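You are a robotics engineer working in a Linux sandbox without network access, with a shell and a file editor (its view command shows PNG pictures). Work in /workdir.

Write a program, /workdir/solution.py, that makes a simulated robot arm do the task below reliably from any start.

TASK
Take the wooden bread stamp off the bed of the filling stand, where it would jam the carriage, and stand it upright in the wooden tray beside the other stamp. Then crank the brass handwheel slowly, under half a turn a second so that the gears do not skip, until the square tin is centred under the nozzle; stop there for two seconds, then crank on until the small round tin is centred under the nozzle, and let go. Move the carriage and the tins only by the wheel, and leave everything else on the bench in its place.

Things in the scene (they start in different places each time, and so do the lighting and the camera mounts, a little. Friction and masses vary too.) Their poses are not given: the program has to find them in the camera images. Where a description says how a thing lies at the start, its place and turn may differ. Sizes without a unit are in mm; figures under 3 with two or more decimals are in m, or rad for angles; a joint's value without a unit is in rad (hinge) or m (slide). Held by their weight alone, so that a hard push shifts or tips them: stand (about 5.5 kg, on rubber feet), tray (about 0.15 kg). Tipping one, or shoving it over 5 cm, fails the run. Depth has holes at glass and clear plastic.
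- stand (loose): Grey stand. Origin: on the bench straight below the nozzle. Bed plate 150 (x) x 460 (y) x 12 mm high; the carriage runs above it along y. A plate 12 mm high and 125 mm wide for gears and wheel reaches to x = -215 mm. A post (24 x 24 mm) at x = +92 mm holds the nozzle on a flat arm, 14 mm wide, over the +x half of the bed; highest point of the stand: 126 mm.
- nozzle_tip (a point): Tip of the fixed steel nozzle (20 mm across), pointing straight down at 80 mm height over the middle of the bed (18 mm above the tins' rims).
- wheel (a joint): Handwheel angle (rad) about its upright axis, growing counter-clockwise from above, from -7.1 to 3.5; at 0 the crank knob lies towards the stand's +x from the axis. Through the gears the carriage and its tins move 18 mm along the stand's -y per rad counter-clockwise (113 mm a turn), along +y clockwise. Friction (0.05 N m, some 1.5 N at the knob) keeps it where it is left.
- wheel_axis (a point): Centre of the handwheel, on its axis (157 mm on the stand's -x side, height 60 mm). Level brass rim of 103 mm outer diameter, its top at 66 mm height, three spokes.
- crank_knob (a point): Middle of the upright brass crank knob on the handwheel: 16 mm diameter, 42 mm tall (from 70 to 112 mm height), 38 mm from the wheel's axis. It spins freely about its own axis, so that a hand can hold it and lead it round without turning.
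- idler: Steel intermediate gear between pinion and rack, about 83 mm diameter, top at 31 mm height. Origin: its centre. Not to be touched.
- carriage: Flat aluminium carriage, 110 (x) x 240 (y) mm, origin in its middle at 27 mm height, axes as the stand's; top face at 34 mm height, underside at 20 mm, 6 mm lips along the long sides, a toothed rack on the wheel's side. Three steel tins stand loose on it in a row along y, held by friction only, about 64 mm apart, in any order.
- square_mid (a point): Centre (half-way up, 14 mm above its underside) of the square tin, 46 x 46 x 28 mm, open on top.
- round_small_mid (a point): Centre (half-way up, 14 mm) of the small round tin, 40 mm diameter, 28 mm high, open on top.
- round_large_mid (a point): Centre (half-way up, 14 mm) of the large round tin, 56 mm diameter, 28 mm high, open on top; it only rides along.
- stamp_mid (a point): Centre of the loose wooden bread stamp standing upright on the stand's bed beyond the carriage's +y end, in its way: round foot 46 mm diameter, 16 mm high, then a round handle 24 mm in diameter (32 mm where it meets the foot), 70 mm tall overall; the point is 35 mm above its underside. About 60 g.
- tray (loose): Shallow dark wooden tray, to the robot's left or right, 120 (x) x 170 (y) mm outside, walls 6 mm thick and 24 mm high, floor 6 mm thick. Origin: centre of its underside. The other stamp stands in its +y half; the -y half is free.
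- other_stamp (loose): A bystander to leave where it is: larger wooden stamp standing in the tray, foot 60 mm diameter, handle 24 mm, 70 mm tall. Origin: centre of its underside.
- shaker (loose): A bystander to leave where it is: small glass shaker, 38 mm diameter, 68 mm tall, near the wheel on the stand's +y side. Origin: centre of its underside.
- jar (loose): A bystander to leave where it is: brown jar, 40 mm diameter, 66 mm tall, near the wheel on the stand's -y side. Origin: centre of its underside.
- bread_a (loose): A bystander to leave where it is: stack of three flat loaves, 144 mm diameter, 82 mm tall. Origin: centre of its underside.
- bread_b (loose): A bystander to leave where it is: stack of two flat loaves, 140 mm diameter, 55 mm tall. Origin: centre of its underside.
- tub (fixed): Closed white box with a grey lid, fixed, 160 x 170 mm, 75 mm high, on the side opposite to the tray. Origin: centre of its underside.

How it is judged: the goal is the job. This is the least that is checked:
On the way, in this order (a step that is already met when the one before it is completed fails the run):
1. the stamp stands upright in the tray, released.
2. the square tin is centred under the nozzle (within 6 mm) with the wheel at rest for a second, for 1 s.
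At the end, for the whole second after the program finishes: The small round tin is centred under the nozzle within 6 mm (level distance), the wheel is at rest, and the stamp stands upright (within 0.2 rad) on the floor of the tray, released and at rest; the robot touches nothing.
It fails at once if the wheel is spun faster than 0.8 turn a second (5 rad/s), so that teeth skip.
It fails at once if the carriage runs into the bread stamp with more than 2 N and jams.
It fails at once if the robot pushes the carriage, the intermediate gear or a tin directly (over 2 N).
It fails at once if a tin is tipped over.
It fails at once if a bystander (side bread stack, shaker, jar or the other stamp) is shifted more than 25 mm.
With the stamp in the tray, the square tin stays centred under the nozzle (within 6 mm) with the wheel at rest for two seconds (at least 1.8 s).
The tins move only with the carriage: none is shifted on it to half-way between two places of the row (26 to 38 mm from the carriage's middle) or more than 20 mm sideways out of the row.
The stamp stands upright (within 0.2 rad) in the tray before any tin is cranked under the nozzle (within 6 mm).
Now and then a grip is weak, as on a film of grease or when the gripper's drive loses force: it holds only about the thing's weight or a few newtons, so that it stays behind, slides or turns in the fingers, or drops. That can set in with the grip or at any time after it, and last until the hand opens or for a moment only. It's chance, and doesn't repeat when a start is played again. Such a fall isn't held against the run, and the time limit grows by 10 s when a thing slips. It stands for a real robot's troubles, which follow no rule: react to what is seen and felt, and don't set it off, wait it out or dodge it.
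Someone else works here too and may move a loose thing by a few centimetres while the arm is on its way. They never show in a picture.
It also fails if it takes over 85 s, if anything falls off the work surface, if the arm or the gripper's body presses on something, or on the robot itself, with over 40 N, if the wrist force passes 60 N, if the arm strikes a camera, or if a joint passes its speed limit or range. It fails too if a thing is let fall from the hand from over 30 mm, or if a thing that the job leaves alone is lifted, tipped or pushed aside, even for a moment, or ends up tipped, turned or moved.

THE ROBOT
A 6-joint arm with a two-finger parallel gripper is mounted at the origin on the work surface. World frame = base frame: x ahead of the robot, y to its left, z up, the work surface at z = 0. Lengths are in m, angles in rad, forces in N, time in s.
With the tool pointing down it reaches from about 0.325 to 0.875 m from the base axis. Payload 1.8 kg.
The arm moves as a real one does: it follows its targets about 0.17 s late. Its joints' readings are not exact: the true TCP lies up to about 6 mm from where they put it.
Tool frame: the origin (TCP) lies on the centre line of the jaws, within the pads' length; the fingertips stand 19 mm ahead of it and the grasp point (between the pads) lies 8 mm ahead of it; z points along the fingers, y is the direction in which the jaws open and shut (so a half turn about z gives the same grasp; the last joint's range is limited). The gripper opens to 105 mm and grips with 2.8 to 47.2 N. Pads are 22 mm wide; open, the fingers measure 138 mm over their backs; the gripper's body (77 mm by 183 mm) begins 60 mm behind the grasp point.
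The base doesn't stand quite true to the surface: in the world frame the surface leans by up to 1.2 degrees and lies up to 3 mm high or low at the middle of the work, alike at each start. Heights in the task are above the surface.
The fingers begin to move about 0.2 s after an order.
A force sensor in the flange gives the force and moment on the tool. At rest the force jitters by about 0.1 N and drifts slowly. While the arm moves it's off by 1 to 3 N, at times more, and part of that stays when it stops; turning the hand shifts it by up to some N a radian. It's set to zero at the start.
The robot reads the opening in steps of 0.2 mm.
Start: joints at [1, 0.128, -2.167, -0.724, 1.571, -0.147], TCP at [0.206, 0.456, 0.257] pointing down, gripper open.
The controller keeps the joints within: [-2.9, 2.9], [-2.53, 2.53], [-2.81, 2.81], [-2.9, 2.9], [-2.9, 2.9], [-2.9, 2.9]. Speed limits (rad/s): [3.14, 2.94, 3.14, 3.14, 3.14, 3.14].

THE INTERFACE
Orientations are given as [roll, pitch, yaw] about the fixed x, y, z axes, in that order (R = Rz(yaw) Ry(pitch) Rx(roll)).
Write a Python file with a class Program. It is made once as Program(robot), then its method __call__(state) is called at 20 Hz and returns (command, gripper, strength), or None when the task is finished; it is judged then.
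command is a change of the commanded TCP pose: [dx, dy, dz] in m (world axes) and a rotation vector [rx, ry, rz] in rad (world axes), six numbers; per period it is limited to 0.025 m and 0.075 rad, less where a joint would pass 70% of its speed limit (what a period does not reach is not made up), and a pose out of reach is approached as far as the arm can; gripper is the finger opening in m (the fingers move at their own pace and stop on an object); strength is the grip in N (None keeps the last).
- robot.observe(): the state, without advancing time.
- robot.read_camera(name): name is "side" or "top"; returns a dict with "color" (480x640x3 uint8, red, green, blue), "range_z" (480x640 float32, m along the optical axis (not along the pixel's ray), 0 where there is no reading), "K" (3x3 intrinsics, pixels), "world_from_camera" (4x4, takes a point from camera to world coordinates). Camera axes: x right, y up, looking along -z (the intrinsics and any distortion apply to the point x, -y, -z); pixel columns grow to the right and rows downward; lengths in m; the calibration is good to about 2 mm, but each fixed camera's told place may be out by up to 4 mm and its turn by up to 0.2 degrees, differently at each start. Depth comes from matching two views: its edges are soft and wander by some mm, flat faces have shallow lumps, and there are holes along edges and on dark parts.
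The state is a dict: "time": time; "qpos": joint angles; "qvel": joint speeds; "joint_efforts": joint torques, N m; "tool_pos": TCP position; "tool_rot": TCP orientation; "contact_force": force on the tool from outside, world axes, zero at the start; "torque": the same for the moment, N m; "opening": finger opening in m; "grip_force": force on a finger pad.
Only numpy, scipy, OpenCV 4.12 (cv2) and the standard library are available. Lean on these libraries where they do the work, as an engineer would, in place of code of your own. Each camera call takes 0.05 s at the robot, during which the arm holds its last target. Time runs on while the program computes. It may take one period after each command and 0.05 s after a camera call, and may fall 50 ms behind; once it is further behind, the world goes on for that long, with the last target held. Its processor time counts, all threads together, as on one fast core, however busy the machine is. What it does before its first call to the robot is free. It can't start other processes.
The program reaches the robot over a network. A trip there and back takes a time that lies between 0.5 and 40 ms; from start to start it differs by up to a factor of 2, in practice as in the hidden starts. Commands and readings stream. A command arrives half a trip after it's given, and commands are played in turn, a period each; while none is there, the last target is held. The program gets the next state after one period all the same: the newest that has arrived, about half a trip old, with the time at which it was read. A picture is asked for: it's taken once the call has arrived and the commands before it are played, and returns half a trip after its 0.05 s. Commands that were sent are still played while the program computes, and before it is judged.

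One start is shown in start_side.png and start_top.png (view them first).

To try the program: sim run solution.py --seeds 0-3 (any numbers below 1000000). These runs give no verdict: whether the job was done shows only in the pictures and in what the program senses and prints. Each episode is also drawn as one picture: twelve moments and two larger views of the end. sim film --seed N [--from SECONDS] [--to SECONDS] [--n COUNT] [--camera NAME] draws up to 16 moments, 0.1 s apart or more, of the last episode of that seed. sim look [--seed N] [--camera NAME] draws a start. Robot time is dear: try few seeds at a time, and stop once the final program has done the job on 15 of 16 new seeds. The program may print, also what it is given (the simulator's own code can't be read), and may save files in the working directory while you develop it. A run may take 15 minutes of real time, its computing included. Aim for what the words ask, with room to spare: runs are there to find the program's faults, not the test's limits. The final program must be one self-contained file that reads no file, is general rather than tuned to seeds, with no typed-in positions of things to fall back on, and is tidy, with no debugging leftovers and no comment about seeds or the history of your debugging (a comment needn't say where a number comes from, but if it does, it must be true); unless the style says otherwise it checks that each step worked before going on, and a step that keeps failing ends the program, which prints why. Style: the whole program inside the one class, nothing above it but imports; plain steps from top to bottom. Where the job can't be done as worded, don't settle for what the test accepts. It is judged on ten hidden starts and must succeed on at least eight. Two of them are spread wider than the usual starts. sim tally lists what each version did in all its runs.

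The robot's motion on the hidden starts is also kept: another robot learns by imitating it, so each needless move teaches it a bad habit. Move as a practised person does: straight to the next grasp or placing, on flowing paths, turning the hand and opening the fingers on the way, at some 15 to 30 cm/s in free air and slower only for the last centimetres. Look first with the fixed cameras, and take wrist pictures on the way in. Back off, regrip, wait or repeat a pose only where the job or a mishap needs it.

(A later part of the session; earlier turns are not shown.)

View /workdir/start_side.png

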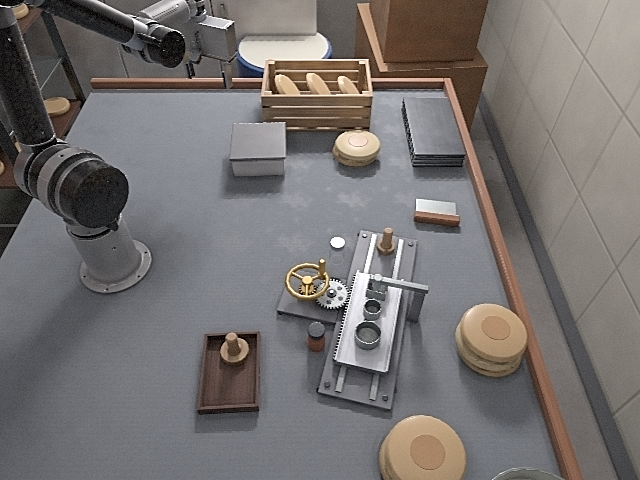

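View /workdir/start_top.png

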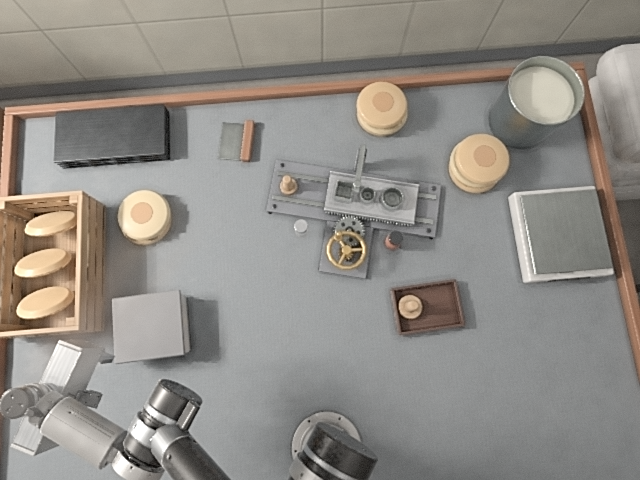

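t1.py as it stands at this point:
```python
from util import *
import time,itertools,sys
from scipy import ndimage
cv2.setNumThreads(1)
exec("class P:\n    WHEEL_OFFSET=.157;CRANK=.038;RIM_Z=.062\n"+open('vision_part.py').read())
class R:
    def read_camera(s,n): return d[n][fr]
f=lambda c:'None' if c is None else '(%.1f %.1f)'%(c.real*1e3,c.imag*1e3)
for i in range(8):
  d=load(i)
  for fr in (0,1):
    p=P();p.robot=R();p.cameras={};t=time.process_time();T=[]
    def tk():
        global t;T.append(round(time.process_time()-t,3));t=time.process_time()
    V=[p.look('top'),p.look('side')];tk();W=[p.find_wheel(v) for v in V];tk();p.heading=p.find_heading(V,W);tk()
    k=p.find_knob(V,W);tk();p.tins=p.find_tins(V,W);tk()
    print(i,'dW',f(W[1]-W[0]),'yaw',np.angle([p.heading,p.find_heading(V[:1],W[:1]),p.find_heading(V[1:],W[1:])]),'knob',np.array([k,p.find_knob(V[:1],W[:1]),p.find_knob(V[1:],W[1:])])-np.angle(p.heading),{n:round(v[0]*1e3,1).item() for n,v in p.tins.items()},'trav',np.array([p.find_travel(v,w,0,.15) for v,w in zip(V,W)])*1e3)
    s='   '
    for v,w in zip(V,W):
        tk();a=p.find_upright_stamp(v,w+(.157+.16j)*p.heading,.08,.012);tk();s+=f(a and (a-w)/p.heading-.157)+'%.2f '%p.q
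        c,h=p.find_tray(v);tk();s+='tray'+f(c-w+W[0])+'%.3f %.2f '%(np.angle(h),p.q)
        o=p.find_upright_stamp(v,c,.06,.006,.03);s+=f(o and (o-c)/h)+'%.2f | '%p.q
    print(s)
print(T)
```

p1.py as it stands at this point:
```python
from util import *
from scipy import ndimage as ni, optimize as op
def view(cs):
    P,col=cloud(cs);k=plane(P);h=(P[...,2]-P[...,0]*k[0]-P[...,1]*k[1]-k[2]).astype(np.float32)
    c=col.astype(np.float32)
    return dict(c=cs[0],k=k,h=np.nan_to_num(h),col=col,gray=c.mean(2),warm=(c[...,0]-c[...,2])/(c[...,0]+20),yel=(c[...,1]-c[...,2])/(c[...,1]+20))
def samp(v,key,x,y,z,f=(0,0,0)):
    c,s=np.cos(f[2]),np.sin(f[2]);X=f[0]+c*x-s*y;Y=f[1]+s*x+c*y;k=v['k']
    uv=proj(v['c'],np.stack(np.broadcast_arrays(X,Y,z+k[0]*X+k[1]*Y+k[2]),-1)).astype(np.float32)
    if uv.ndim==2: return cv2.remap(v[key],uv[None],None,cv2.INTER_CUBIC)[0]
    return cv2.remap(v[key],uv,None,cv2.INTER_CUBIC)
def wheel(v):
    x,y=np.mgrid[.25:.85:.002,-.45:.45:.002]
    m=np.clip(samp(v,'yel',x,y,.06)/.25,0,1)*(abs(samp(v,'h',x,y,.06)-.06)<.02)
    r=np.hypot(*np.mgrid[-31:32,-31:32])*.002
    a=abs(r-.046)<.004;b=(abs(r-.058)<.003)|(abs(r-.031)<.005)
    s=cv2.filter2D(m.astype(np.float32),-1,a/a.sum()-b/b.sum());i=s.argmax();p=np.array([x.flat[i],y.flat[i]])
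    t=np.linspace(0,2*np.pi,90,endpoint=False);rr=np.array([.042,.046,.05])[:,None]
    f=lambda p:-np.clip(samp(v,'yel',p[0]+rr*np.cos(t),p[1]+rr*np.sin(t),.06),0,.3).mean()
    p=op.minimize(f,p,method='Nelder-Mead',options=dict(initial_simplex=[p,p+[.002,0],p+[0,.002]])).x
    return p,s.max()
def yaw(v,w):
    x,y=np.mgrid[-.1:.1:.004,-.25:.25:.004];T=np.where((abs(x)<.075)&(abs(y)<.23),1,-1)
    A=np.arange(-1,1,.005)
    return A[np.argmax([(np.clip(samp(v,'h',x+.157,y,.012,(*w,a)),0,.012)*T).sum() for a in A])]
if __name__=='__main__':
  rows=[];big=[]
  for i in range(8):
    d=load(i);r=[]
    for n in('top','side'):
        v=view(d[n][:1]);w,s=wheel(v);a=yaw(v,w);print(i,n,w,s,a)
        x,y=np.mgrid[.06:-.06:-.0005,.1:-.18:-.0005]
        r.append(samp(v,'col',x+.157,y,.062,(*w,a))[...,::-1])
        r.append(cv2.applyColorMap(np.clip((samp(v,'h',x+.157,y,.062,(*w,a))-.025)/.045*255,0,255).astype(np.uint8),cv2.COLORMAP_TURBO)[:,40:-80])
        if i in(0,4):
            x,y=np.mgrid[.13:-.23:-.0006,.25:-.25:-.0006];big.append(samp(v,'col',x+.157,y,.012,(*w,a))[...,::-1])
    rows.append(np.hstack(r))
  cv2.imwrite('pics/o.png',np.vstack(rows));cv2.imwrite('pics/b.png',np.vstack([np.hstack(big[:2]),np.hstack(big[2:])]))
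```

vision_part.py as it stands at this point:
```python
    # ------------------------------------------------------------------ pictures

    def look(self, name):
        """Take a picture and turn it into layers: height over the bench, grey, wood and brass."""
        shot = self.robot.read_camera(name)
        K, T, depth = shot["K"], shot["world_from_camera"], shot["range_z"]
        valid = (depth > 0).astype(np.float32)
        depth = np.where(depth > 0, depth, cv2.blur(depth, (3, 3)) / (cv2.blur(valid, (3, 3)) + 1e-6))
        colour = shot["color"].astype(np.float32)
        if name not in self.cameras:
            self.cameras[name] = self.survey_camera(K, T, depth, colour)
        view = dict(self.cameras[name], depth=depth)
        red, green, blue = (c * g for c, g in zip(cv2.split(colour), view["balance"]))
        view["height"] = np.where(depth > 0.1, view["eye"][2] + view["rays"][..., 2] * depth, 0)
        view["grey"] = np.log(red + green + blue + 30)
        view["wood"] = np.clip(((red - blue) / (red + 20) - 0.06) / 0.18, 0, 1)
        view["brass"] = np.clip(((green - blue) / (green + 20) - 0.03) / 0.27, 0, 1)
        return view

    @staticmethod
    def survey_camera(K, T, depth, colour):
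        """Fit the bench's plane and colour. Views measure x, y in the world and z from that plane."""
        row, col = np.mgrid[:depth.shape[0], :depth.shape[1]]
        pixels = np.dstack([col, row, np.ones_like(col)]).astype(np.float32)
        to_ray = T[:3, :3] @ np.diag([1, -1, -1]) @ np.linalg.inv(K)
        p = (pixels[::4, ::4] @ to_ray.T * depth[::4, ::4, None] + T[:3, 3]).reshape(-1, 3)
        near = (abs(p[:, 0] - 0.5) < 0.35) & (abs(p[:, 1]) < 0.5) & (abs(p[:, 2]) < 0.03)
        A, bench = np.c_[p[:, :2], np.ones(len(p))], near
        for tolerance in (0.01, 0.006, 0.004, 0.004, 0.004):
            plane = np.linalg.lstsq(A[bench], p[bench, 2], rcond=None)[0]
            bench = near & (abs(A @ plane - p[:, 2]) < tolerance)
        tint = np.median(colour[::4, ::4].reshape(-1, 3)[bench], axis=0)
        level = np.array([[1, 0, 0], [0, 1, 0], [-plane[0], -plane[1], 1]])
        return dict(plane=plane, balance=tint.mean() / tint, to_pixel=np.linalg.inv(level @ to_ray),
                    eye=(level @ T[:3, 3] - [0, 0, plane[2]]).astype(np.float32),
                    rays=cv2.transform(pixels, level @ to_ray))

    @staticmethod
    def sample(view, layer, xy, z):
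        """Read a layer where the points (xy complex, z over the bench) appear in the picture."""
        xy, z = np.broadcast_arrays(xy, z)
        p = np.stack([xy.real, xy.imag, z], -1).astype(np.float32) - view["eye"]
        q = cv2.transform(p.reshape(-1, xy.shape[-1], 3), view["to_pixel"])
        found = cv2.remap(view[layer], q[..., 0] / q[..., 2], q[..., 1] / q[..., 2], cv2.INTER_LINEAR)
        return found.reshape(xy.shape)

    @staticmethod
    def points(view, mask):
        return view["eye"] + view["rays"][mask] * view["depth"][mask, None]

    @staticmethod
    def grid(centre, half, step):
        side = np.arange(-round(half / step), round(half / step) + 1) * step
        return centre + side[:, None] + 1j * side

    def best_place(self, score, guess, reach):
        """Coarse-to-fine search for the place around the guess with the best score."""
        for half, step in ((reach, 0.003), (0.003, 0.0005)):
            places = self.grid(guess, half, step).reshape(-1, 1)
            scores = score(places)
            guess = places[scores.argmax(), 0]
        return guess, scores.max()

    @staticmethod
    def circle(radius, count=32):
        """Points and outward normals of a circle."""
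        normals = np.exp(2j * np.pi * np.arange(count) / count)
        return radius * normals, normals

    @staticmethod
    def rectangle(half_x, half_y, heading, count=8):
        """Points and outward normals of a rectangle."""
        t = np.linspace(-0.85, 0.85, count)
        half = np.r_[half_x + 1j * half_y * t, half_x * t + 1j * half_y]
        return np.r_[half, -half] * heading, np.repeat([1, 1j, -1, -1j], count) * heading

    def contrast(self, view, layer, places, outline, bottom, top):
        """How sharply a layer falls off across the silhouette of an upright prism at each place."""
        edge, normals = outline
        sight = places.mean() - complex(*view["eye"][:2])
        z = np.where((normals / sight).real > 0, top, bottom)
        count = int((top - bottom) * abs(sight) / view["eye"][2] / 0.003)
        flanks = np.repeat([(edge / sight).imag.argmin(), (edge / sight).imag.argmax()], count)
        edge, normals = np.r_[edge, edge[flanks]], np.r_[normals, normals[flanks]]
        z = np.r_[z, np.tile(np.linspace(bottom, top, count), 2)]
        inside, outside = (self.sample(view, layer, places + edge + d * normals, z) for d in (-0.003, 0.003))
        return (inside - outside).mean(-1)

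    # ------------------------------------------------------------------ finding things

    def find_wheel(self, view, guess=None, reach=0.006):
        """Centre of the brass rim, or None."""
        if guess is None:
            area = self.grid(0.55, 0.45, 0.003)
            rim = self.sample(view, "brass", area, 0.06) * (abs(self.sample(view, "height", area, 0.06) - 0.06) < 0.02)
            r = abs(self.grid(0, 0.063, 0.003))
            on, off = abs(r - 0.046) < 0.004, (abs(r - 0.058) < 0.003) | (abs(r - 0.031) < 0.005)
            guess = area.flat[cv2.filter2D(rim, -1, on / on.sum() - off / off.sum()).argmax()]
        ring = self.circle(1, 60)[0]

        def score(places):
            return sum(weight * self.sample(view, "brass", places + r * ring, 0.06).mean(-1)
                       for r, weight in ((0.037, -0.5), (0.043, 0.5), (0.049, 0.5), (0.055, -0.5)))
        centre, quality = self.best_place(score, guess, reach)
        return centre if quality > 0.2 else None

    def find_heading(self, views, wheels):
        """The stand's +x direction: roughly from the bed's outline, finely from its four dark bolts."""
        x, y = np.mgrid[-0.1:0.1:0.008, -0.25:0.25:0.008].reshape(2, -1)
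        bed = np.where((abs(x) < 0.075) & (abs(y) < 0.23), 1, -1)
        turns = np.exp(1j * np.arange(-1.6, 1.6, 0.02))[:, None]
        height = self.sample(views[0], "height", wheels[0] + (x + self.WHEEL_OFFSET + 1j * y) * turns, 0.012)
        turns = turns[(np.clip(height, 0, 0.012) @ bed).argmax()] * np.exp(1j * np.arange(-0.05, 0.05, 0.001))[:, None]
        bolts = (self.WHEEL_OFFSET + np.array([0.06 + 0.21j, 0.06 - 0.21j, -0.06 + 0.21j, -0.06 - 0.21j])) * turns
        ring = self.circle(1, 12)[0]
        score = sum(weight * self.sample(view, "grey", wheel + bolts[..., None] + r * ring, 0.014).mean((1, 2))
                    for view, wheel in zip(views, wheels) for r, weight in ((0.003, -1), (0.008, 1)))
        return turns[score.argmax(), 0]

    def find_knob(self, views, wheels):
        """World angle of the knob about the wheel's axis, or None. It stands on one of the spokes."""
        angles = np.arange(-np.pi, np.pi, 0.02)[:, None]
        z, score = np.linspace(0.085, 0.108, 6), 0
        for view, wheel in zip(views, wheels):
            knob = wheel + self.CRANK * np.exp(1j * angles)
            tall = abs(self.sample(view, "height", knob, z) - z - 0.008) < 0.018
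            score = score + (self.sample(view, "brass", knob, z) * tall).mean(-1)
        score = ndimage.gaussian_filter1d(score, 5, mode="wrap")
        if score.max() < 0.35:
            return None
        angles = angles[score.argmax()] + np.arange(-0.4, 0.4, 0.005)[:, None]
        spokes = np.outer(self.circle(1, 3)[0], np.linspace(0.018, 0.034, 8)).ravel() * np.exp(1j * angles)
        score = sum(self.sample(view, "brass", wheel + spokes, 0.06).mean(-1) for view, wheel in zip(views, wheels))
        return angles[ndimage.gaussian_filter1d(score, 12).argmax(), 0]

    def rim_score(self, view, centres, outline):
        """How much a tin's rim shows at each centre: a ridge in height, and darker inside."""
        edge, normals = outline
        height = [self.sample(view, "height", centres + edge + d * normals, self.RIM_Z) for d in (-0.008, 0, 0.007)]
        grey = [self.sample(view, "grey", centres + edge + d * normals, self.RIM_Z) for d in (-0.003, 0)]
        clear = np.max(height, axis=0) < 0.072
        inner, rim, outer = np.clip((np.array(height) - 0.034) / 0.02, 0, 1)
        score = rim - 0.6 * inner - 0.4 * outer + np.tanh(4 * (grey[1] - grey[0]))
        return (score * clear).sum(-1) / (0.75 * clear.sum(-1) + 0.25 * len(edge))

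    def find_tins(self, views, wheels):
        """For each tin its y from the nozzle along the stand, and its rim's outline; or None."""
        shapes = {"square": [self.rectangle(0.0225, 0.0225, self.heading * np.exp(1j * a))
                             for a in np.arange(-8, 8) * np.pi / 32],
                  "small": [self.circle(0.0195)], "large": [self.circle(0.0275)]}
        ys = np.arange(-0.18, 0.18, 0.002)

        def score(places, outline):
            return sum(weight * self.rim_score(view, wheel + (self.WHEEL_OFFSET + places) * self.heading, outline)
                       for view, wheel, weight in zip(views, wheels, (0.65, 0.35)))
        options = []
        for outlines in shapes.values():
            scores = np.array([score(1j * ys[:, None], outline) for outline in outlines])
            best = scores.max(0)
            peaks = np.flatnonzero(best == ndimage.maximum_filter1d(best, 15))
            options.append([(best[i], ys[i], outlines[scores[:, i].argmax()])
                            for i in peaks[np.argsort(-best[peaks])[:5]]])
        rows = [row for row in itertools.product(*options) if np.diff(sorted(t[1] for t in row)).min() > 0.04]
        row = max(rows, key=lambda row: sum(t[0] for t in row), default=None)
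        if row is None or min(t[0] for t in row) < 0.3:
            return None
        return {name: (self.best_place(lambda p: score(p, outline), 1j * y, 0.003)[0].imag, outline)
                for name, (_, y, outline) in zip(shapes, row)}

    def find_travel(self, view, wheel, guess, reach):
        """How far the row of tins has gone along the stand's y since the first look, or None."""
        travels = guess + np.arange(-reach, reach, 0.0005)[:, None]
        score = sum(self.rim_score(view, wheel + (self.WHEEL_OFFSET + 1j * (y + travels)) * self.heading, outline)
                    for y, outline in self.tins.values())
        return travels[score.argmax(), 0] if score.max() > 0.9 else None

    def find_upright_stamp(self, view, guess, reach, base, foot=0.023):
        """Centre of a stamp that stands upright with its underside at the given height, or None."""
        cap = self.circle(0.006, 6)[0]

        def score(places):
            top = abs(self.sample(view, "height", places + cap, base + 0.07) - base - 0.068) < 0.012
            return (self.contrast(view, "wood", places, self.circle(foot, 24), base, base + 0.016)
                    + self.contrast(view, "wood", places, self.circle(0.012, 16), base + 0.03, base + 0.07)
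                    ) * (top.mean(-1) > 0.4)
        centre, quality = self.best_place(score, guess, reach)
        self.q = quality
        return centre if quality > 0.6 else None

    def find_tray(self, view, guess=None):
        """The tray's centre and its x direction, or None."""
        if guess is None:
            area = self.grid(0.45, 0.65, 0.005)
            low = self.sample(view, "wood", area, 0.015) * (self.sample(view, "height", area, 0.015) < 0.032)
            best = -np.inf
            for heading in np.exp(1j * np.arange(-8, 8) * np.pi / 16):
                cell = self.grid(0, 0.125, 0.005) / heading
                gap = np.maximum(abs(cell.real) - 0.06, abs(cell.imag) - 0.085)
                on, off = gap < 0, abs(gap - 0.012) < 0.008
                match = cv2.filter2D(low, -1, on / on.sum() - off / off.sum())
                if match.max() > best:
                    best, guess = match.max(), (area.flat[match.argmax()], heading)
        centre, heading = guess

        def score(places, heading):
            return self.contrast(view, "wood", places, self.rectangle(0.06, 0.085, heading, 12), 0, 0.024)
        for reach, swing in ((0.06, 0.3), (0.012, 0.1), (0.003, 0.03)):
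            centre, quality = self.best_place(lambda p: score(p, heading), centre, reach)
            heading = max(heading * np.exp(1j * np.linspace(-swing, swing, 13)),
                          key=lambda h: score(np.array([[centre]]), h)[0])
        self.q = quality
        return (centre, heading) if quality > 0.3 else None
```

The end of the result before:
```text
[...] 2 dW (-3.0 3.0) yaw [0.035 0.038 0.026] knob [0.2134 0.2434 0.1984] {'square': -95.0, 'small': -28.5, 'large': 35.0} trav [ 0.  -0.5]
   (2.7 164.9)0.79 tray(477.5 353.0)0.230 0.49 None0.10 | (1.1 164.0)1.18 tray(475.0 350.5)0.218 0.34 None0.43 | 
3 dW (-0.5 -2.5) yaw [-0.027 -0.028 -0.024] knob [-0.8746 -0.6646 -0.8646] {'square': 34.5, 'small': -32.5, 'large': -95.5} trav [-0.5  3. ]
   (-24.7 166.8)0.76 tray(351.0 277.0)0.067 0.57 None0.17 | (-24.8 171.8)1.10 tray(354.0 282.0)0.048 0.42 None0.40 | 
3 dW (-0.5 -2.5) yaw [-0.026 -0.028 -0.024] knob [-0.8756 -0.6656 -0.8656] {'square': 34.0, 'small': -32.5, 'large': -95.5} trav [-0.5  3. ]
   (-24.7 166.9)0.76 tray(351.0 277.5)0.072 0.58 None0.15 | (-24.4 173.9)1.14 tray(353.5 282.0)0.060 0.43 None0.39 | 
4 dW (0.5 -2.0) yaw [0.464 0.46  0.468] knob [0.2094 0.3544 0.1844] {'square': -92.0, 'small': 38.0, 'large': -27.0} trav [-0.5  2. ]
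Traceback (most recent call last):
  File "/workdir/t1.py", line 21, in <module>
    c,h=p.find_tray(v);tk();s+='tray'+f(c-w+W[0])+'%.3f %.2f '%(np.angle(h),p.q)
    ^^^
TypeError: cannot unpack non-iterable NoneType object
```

```bash
cd /workdir; cat > t2.py <<'E'
exec(open('t1.py').read().split('for i in range')[0])
rows=[];fr=0
for i in (0,1,3,4):
    d=load(i);p=P();p.robot=R();p.cameras={}
    vt=p.look('top');c,h=p.find_tray(vt)
    for n in('top','side'):
        v=p.look(n);w=p.find_wheel(v);col=d[n][0]['color'].astype(np.float32)*v['balance']
        v['r'],v['g'],v['b']=cv2.split(col);v['lin']=(v['g']-v['b'])/80;v['rat']=(v['g']-v['b'])/(v['g']+20)/.5;v['wl']=(v['r']-v['b'])/100;v['wr']=(v['r']-v['b'])/(v['r']+20)/.6
        r=[]
        for g,z,L in((p.grid(w,.072,.0006),.06,('brass','lin','rat')),(p.grid(c,.12,.001),.02,('wood','wl','wr'))):
            r.append(np.dstack([p.sample(v,k,g,z) for k in 'bgr']))
            for k in L: r.append(np.dstack([p.sample(v,k,g,z)*255]*3))
        rows.append(np.hstack(r))
cv2.imwrite('pics/o.png',np.clip(np.vstack(rows),0,255).astype(np.uint8))
E
python3 t2.py
```

View /workdir/pics/o.png

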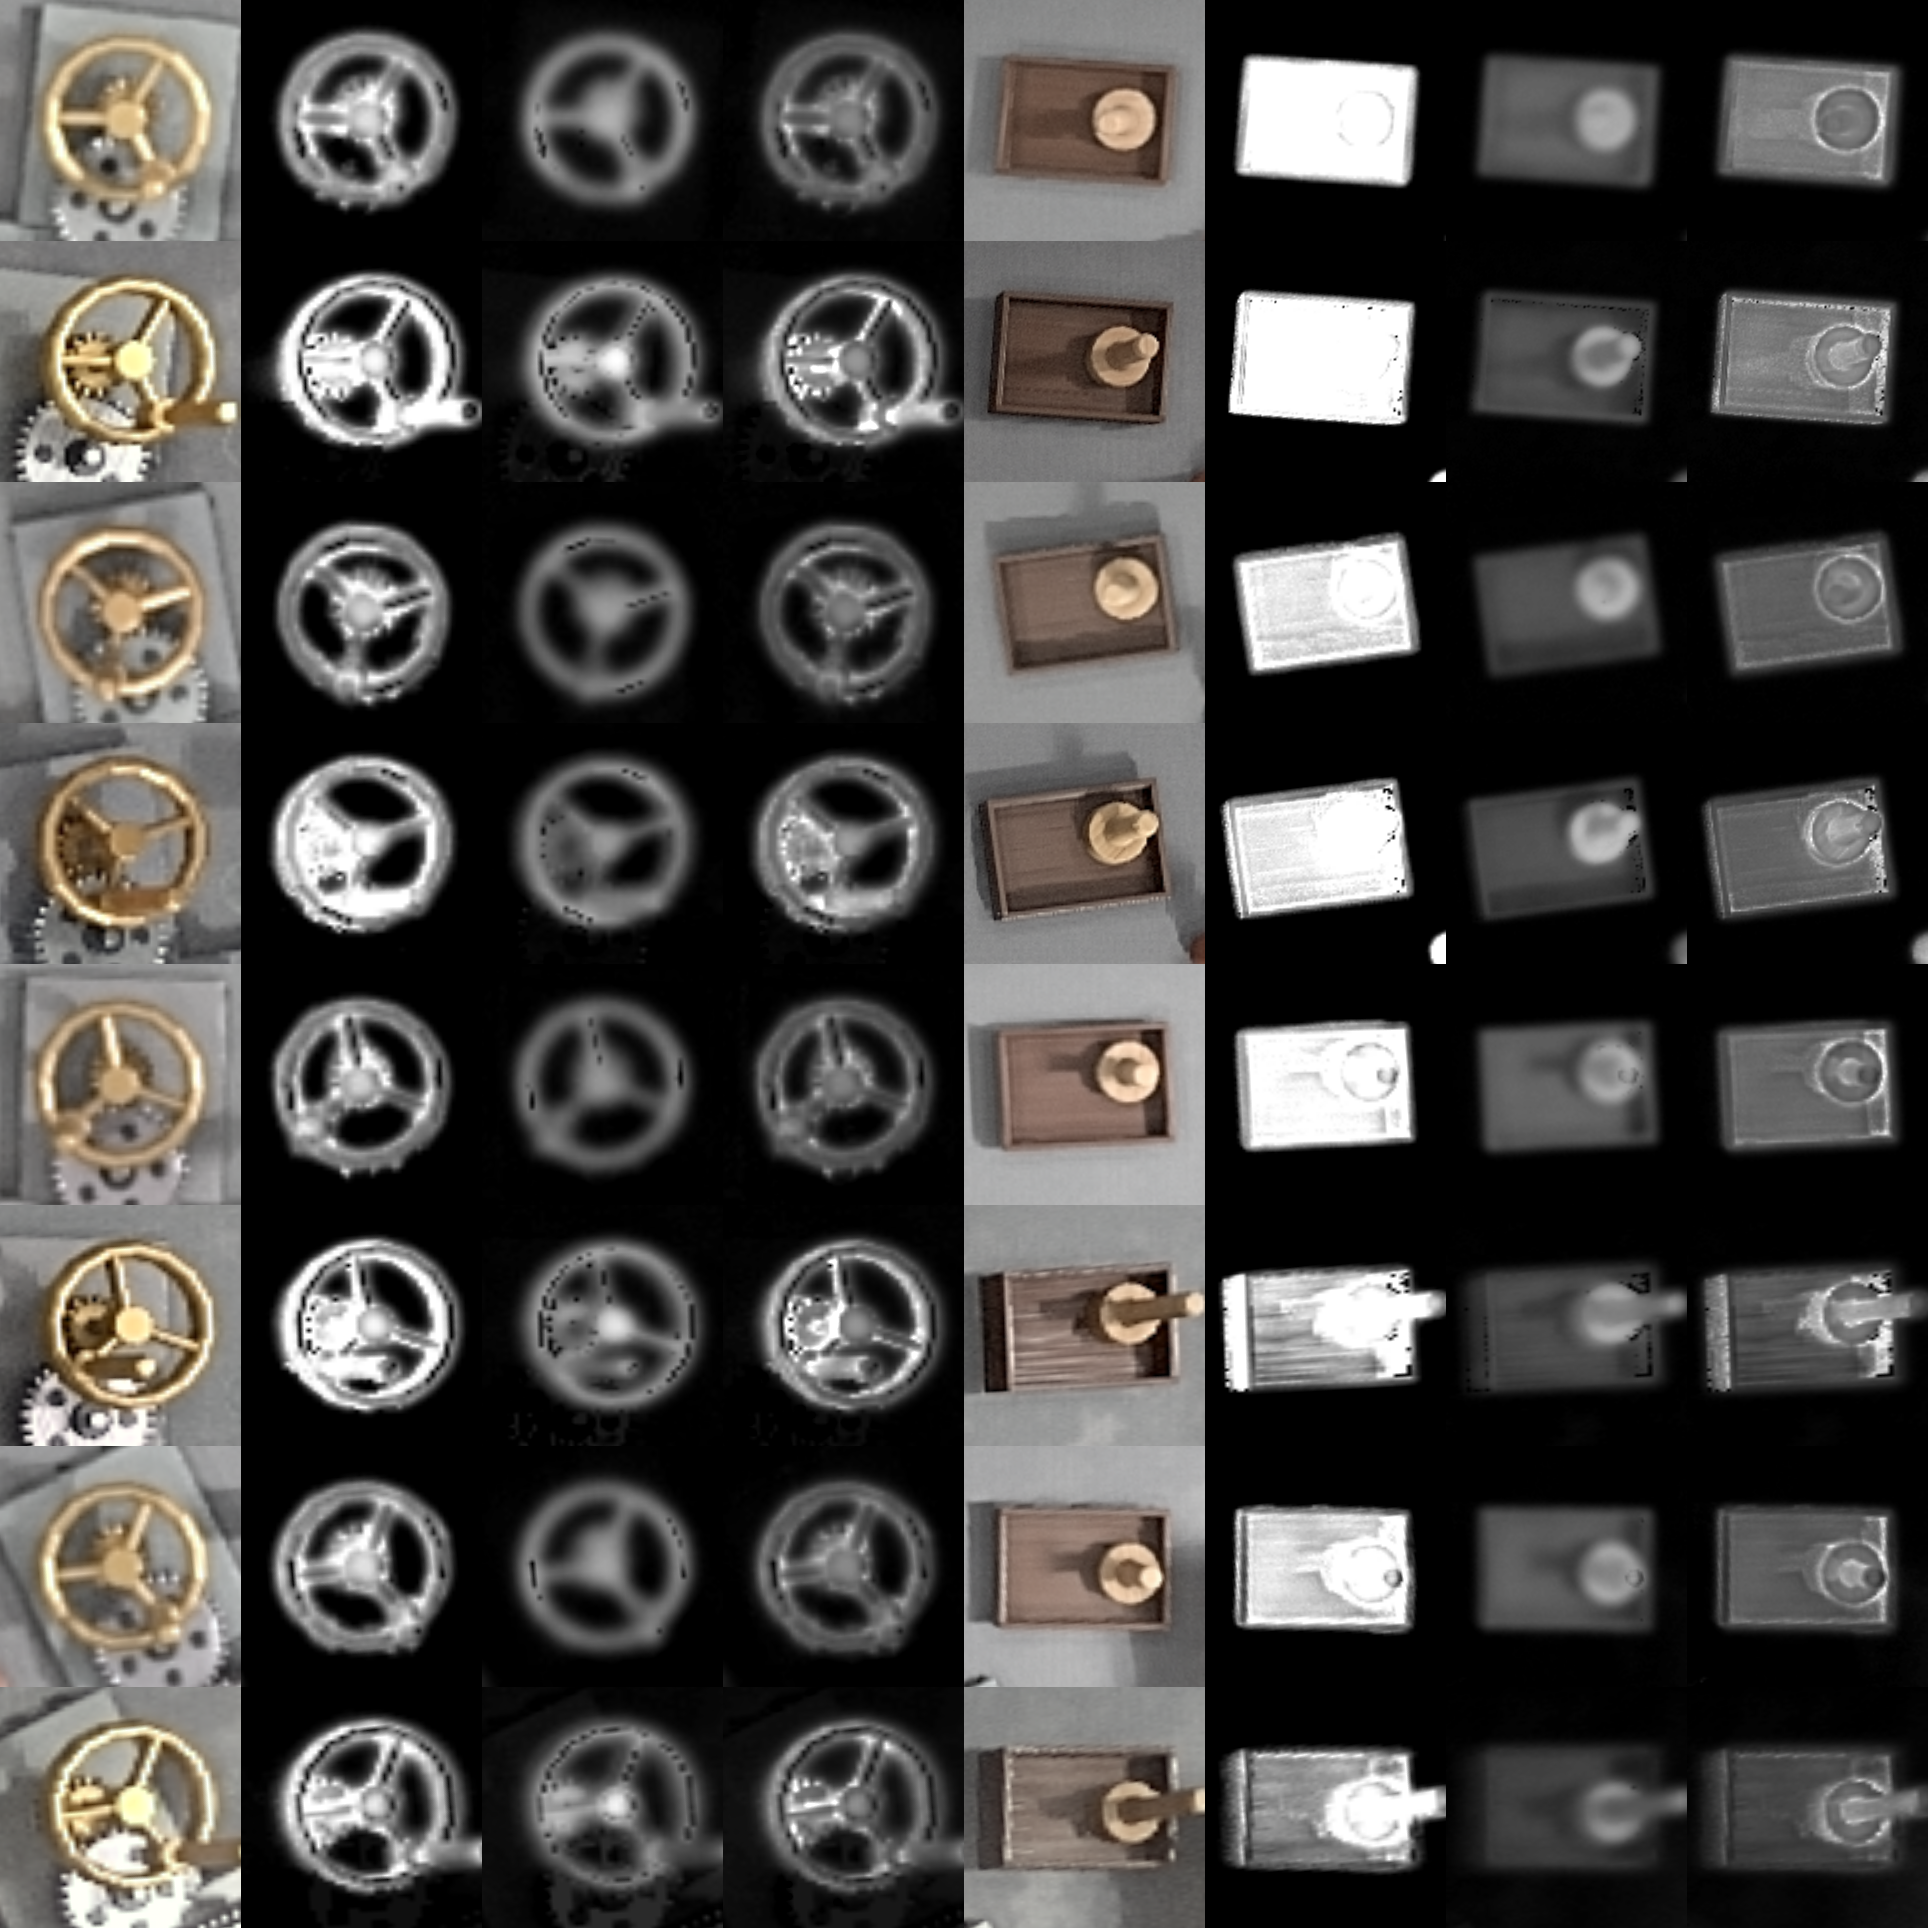

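```bash
cd /workdir; python3 - <<'E'
s=open('vision_part.py').read()
def R(a,b):
    global s
    assert a in s,a
    s=s.replace(a,b)
R('np.clip(((red - blue) / (red + 20) - 0.06) / 0.18, 0, 1)','(red - blue) / 80')
R('np.clip(((green - blue) / (green + 20) - 0.03) / 0.27, 0, 1)','(green - blue) / 40')
R('def contrast(self, view, layer, places, outline, bottom, top):\n        """How sharply a layer falls','def contrast(self, view, gains, places, outline, bottom, top):\n        """How sharply the given layers fall')
R('''        inside, outside = (self.sample(view, layer, places + edge + d * normals, z) for d in (-0.003, 0.003))
        return (inside - outside).mean(-1)''','''        inside, outside = (self.pixels(view, places + edge + d * normals, z) for d in (-0.003, 0.003))
        return sum(np.tanh(gain * (cv2.remap(view[layer], *inside, cv2.INTER_LINEAR)
                                   - cv2.remap(view[layer], *outside, cv2.INTER_LINEAR))).mean(-1)
                   for layer, gain in gains.items())''')
a=s.index('    @staticmethod\n    def sample');b=s.index('    @staticmethod\n    def points')
s=s[:a]+'''    @staticmethod
    def pixels(view, xy, z):
        """Columns and rows at which points appear in a picture."""
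        xy, z = np.broadcast_arrays(xy, z)
        p = np.stack([xy.real, xy.imag, z], -1, dtype=np.float32).reshape(-1, xy.shape[-1], 3)
        q = cv2.transform(p, np.c_[view["to_pixel"], -view["to_pixel"] @ view["eye"]])
        return q[..., 0] / q[..., 2], q[..., 1] / q[..., 2]

    def sample(self, view, layer, xy, z):
        """Read a layer where the points appear in the picture."""
        values = cv2.remap(view[layer], *self.pixels(view, xy, z), cv2.INTER_LINEAR)
        return values.reshape(np.broadcast(xy, z).shape)

'''+s[b:]
R('rim = self.sample(view, "brass", area, 0.06) * (abs(self.sample(view, "height", area, 0.06) - 0.06) < 0.02)','rim = (np.clip(self.sample(view, "brass", area, 0.06), 0, 1)\n                   * (abs(self.sample(view, "height", area, 0.06) - 0.06) < 0.02))')
R('''            return sum(weight * self.sample(view, "brass", places + r * ring, 0.06).mean(-1)
                       for r, weight in ((0.037, -0.5), (0.043, 0.5), (0.049, 0.5), (0.055, -0.5)))''','''            return sum(weight * self.sample(view, layer, places + r * ring, 0.06).mean(-1)
                       for r, weight in ((0.038, -0.5), (0.044, 0.5), (0.048, 0.5), (0.054, -0.5))
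                       for layer in ("brass", "grey"))''')
R('np.linspace(0.018, 0.034, 8)','np.linspace(0.02, 0.036, 8)')
R('''score = sum(self.sample(view, "brass", wheel + spokes, 0.06).mean(-1) for view, wheel in zip(views, wheels))''','''score = sum(self.sample(view, layer, wheel + spokes, 0.06).mean(-1)
                    for view, wheel in zip(views, wheels) for layer in ("brass", "grey"))''')
R('cap = self.circle(0.006, 6)[0]','cap, gains = self.circle(0.006, 6)[0], {"wood": 2, "height": 25}')
R('self.contrast(view, "wood", places, self.circle','self.contrast(view, gains, places, self.circle')
R('low = self.sample(view, "wood", area, 0.015) * (self','low = (np.clip(5 * self.sample(view, "wood", area, 0.015), 0, 1)\n                   * (self')
R('< 0.032)','< 0.032))')
R('return self.contrast(view, "wood", places, self.rectangle(0.06, 0.085, heading, 12), 0, 0.024)','return self.contrast(view, {"wood": 4, "grey": -1.5, "height": 50}, places,\n                                 self.rectangle(0.06, 0.085, heading, 12), 0, 0.024)')
open('vision_part.py','w').write(s)
E
sed -i 's/for fr in (0,1)/for fr in (0,)/' t1.py; OMP_NUM_THREADS=1 python3 t1.py
```

```text
0 dW (-5.0 0.0) yaw [-0.122 -0.12  -0.139] knob [0.6204 0.6354 0.6104] {'square': -31.0, 'small': -115.5, 'large': 33.0} trav [ 2. -1.]
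   (5.3 141.5)1.80 tray(349.0 -362.0)-0.072 1.40 (-2.8 38.4)1.35 | (2.0 139.6)1.56 tray(350.0 -362.0)-0.067 1.62 (-2.8 34.9)1.29 | 
1 dW (3.5 -5.5) yaw [0.184 0.176 0.185] knob [-0.3806 -0.3756 -0.3906] {'square': 30.0, 'small': -95.5, 'large': -31.0} trav [ 1.5 -2.5]
   (-20.9 140.5)1.86 tray(379.5 -297.5)0.118 1.17 (-8.4 39.3)1.35 | (-23.7 139.0)1.61 tray(378.0 -299.5)0.118 1.35 (-10.5 43.0)1.54 | 
2 dW (-1.5 3.5) yaw [0.017 0.023 0.006] knob [0.2164 0.2264 0.2064] {'square': -99.0, 'small': -32.5, 'large': 31.5} trav [0. 0.]
   (0.1 163.0)1.77 tray(477.0 352.0)0.246 1.04 (13.9 47.0)1.40 | (-4.5 158.6)1.54 tray(475.5 348.5)0.258 0.96 (12.4 39.1)1.10 | 
3 dW (0.0 4.5) yaw [-0.028 -0.03  -0.048] knob [-0.8136 -0.8086 -0.8186] {'square': 33.5, 'small': -34.5, 'large': -98.0} trav [ 1. -2.]
   (-22.3 171.4)1.69 tray(350.5 276.5)0.055 1.25 (-8.9 48.1)1.24 | (-26.1 164.8)1.40 tray(353.0 273.5)0.017 1.10 (-14.8 43.8)1.19 | 
4 dW (0.5 4.5) yaw [0.449 0.454 0.437] knob [0.2444 0.2294 0.2644] {'square': -92.0, 'small': 36.5, 'large': -28.5} trav [ 0.5 -2. ]
   (36.8 152.3)1.79 tray(326.5 376.5)0.000 1.09 (9.0 47.5)1.23 | (30.1 149.9)1.16 tray(326.5 370.0)-0.040 0.85 (-0.4 46.5)0.99 | 
5 dW (0.0 -1.0) yaw [-0.231 -0.233 -0.23 ] knob [-0.8806 -0.8756 -0.8856] {'square': -98.0, 'small': 38.0, 'large': -34.0} trav [ 0.  -0.5]
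   (-30.3 192.9)1.56 tray(410.5 381.0)-0.168 1.27 (-12.3 42.5)1.32 | (-32.7 187.7)1.29 tray(409.0 378.0)-0.191 1.12 (-15.1 43.9)1.25 | 
6 dW (2.5 4.0) yaw [-0.116 -0.111 -0.118] knob [0.9844 0.9994 0.9744] {'square': -96.5, 'small': 37.0, 'large': -34.5} trav [ 1.  -4.5]
   (14.3 183.8)1.60 tray(386.5 347.0)0.022 1.33 (-9.1 41.2)1.29 | (12.4 179.1)1.58 tray(386.0 341.0)0.027 1.10 (-7.8 43.7)1.19 | 
7 dW (-2.0 4.5) yaw [0.303 0.303 0.284] knob [-0.3896 -0.3796 -0.4096] {'square': -103.0, 'small': -37.0, 'large': 30.0} trav [ 2. -1.]
   (5.6 164.5)1.69 tray(294.5 324.0)0.251 1.47 (-10.8 40.5)1.34 | (-2.1 153.3)1.09 tray(296.5 319.5)0.256 1.16 (-13.4 37.6)1.14 | 
[0.019, 0.017, 0.004, 0.001, 0.018, 0.017, 0.006, 0.096, 0.003, 0.009, 0.094]
```

```bash
cd /workdir; cat > t3.py <<'E'
exec(open('t1.py').read().split('for i in range')[0])
fr=0
B=np.array([0.06 + 0.21j, 0.06 - 0.21j, -0.06 + 0.21j, -0.06 - 0.21j])
for i in range(8):
    d=load(i);p=P();p.robot=R();p.cameras={}
    V=[p.look('top'),p.look('side')];W=[p.find_wheel(v) for v in V];h=p.find_heading(V,W)
    for v,w in zip(V,W):
        ring=p.circle(1,12)[0]
        res=[p.best_place(lambda q:sum(wt*p.sample(v,'grey',q+r*ring,.014).mean(-1) for r,wt in((.002,-.5),(.004,-.5),(.008,1))),w+(b+.157)*h,.009) for b in B]
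        b=np.array([r[0] for r in res]);o=b.mean();H=((b-o)*B.conj()).sum()/(abs(B)**2).sum();sc=abs(H);H/=sc
        ring=p.circle(1,60)[0];s=''
        for L in('brass','grey','height'):
            c=p.best_place(lambda q:sum(wt*p.sample(v,L,q+r*ring,.06).mean(-1) for r,wt in((0.038, -0.5), (0.044, 0.5), (0.048, 0.5), (0.054, -0.5))),w,.006)[0]
            s+=L+f((c-o)/H+.157)
        c=p.best_place(lambda q:np.tanh(2*(p.sample(v,'brass',q+.047*ring,.06)-p.sample(v,'brass',q+.056*ring,.06))).mean(-1),w,.006)[0];s+='outer'+f((c-o)/H+.157)
        k=p.find_knob([v],[o-.157*H])-np.angle(H)
        ys=np.arange(-.08,.02,.0002)[:,None];yc=ys[p.contrast(v,{'grey':2},o+1j*ys*H,p.rectangle(.055,.12,H),.033,.034).argmax(),0]
        print(i,f(o),'%.3f sc %.4f'%(np.angle(H),sc),(abs(b-o-B*H)*1e3).round(1),np.round([r[1] for r in res],2),s,'k %.3f yc0 %.1f'%(k,yc*1e3+18*k))
E
python3 t3.py
```

```text
0 (606.7 -120.9) -0.116 sc 0.9980 [0.3 0.6 0.5 0.4] [0.69 0.55 0.7  0.53] brass(0.2 0.8)grey(0.5 2.3)height(0.1 1.3)outer(0.3 -0.2) k 0.624 yc0 -31.2
0 (602.1 -126.1) -0.114 sc 0.9954 [1.2 1.3 0.7 0.9] [0.95 0.58 1.3  0.69] brass(0.0 3.3)grey(-0.9 7.2)height(-1.8 2.0)outer(-0.0 3.7) k 0.468 yc0 -30.2
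1 (577.0 -17.4) 0.180 sc 0.9996 [0.3 0.3 0.2 0.3] [0.29 0.41 0.32 0.45] brass(1.1 0.3)grey(3.5 -0.2)height(1.6 0.7)outer(1.6 0.2) k -0.396 yc0 -32.3
1 (580.0 -25.9) 0.173 sc 1.0078 [1.9 1.9 1.6 1.6] [0.77 0.67 0.72 0.42] brass(2.9 1.0)grey(4.6 2.2)height(-0.6 -1.4)outer(2.2 0.1) k -0.380 yc0 -32.0
2 (630.5 11.8) 0.028 sc 1.0036 [1.1 0.9 1.  0.6] [0.82 0.71 0.7  0.76] brass(-0.5 1.1)grey(-0.5 2.1)height(0.0 1.5)outer(-0.0 0.5) k 0.206 yc0 -31.5
2 (628.0 10.7) 0.030 sc 0.9959 [0.7 1.7 1.2 0.3] [1.19 0.73 1.5  0.76] brass(-1.0 2.0)grey(0.7 7.5)height(0.5 2.5)outer(0.1 4.0) k 0.074 yc0 -29.1
3 (626.8 -75.5) -0.026 sc 1.0032 [0.7 1.  0.9 0.3] [0.7  0.45 0.73 0.53] brass(-0.4 -0.1)grey(0.1 2.4)height(0.6 0.4)outer(-0.4 -0.1) k -0.825 yc0 -31.1
3 (625.6 -77.6) -0.023 sc 0.9969 [0.9 3.1 1.4 2. ] [1.01 0.82 0.95 0.84] brass(-0.2 6.0)grey(0.7 9.0)height(0.3 6.0)outer(-0.2 5.5) k -0.713 yc0 -25.6
4 (608.9 114.5) 0.461 sc 0.9988 [0.6 0.6 0.5 0.9] [0.5  0.7  0.5  0.64] brass(0.5 0.7)grey(2.5 2.5)height(0.7 0.0)outer(0.7 0.0) k 0.207 yc0 -31.3
4 (608.4 115.3) 0.463 sc 1.0045 [4.4 0.7 2.6 1.2] [0.4  0.59 1.16 0.45] brass(2.4 4.7)grey(4.2 6.1)height(1.7 2.3)outer(1.3 2.5) k 0.416 yc0 -25.1
5 (623.0 104.9) -0.218 sc 0.9952 [1.  1.  1.2 1.1] [0.29 0.72 0.29 0.66] brass(2.0 4.1)grey(1.8 5.1)height(1.7 3.1)outer(0.9 1.9) k -0.929 yc0 -30.5
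5 (623.5 101.9) -0.219 sc 0.9973 [2.1 0.2 0.9 1.1] [1.05 0.86 1.29 0.97] brass(0.6 5.8)grey(1.3 6.9)height(-3.0 3.4)outer(0.1 5.6) k -1.103 yc0 -33.1
6 (654.9 -94.7) -0.107 sc 1.0023 [0.8 0.5 0.3 0.8] [0.61 0.54 0.62 0.48] brass(-1.4 0.3)grey(-1.9 0.7)height(0.5 2.0)outer(-0.3 -0.1) k 0.980 yc0 -32.0
6 (657.4 -94.9) -0.109 sc 0.9959 [1.2 1.1 3.  0.8] [1.07 0.84 1.17 0.64] brass(-1.3 3.7)grey(-2.4 5.1)height(-2.1 2.1)outer(-0.7 2.8) k 0.932 yc0 -31.0
7 (585.1 143.7) 0.307 sc 1.0023 [0.7 0.6 0.5 0.5] [0.55 0.64 0.48 0.62] brass(-0.0 -0.2)grey(0.3 2.3)height(1.8 2.3)outer(0.1 0.3) k -0.404 yc0 -30.9
7 (582.1 141.7) 0.309 sc 0.9964 [0.8 1.  0.7 0.6] [0.63 0.57 0.53 0.58] brass(0.3 1.0)grey(3.8 8.8)height(0.9 4.5)outer(1.0 3.4) k -0.106 yc0 -23.3
```

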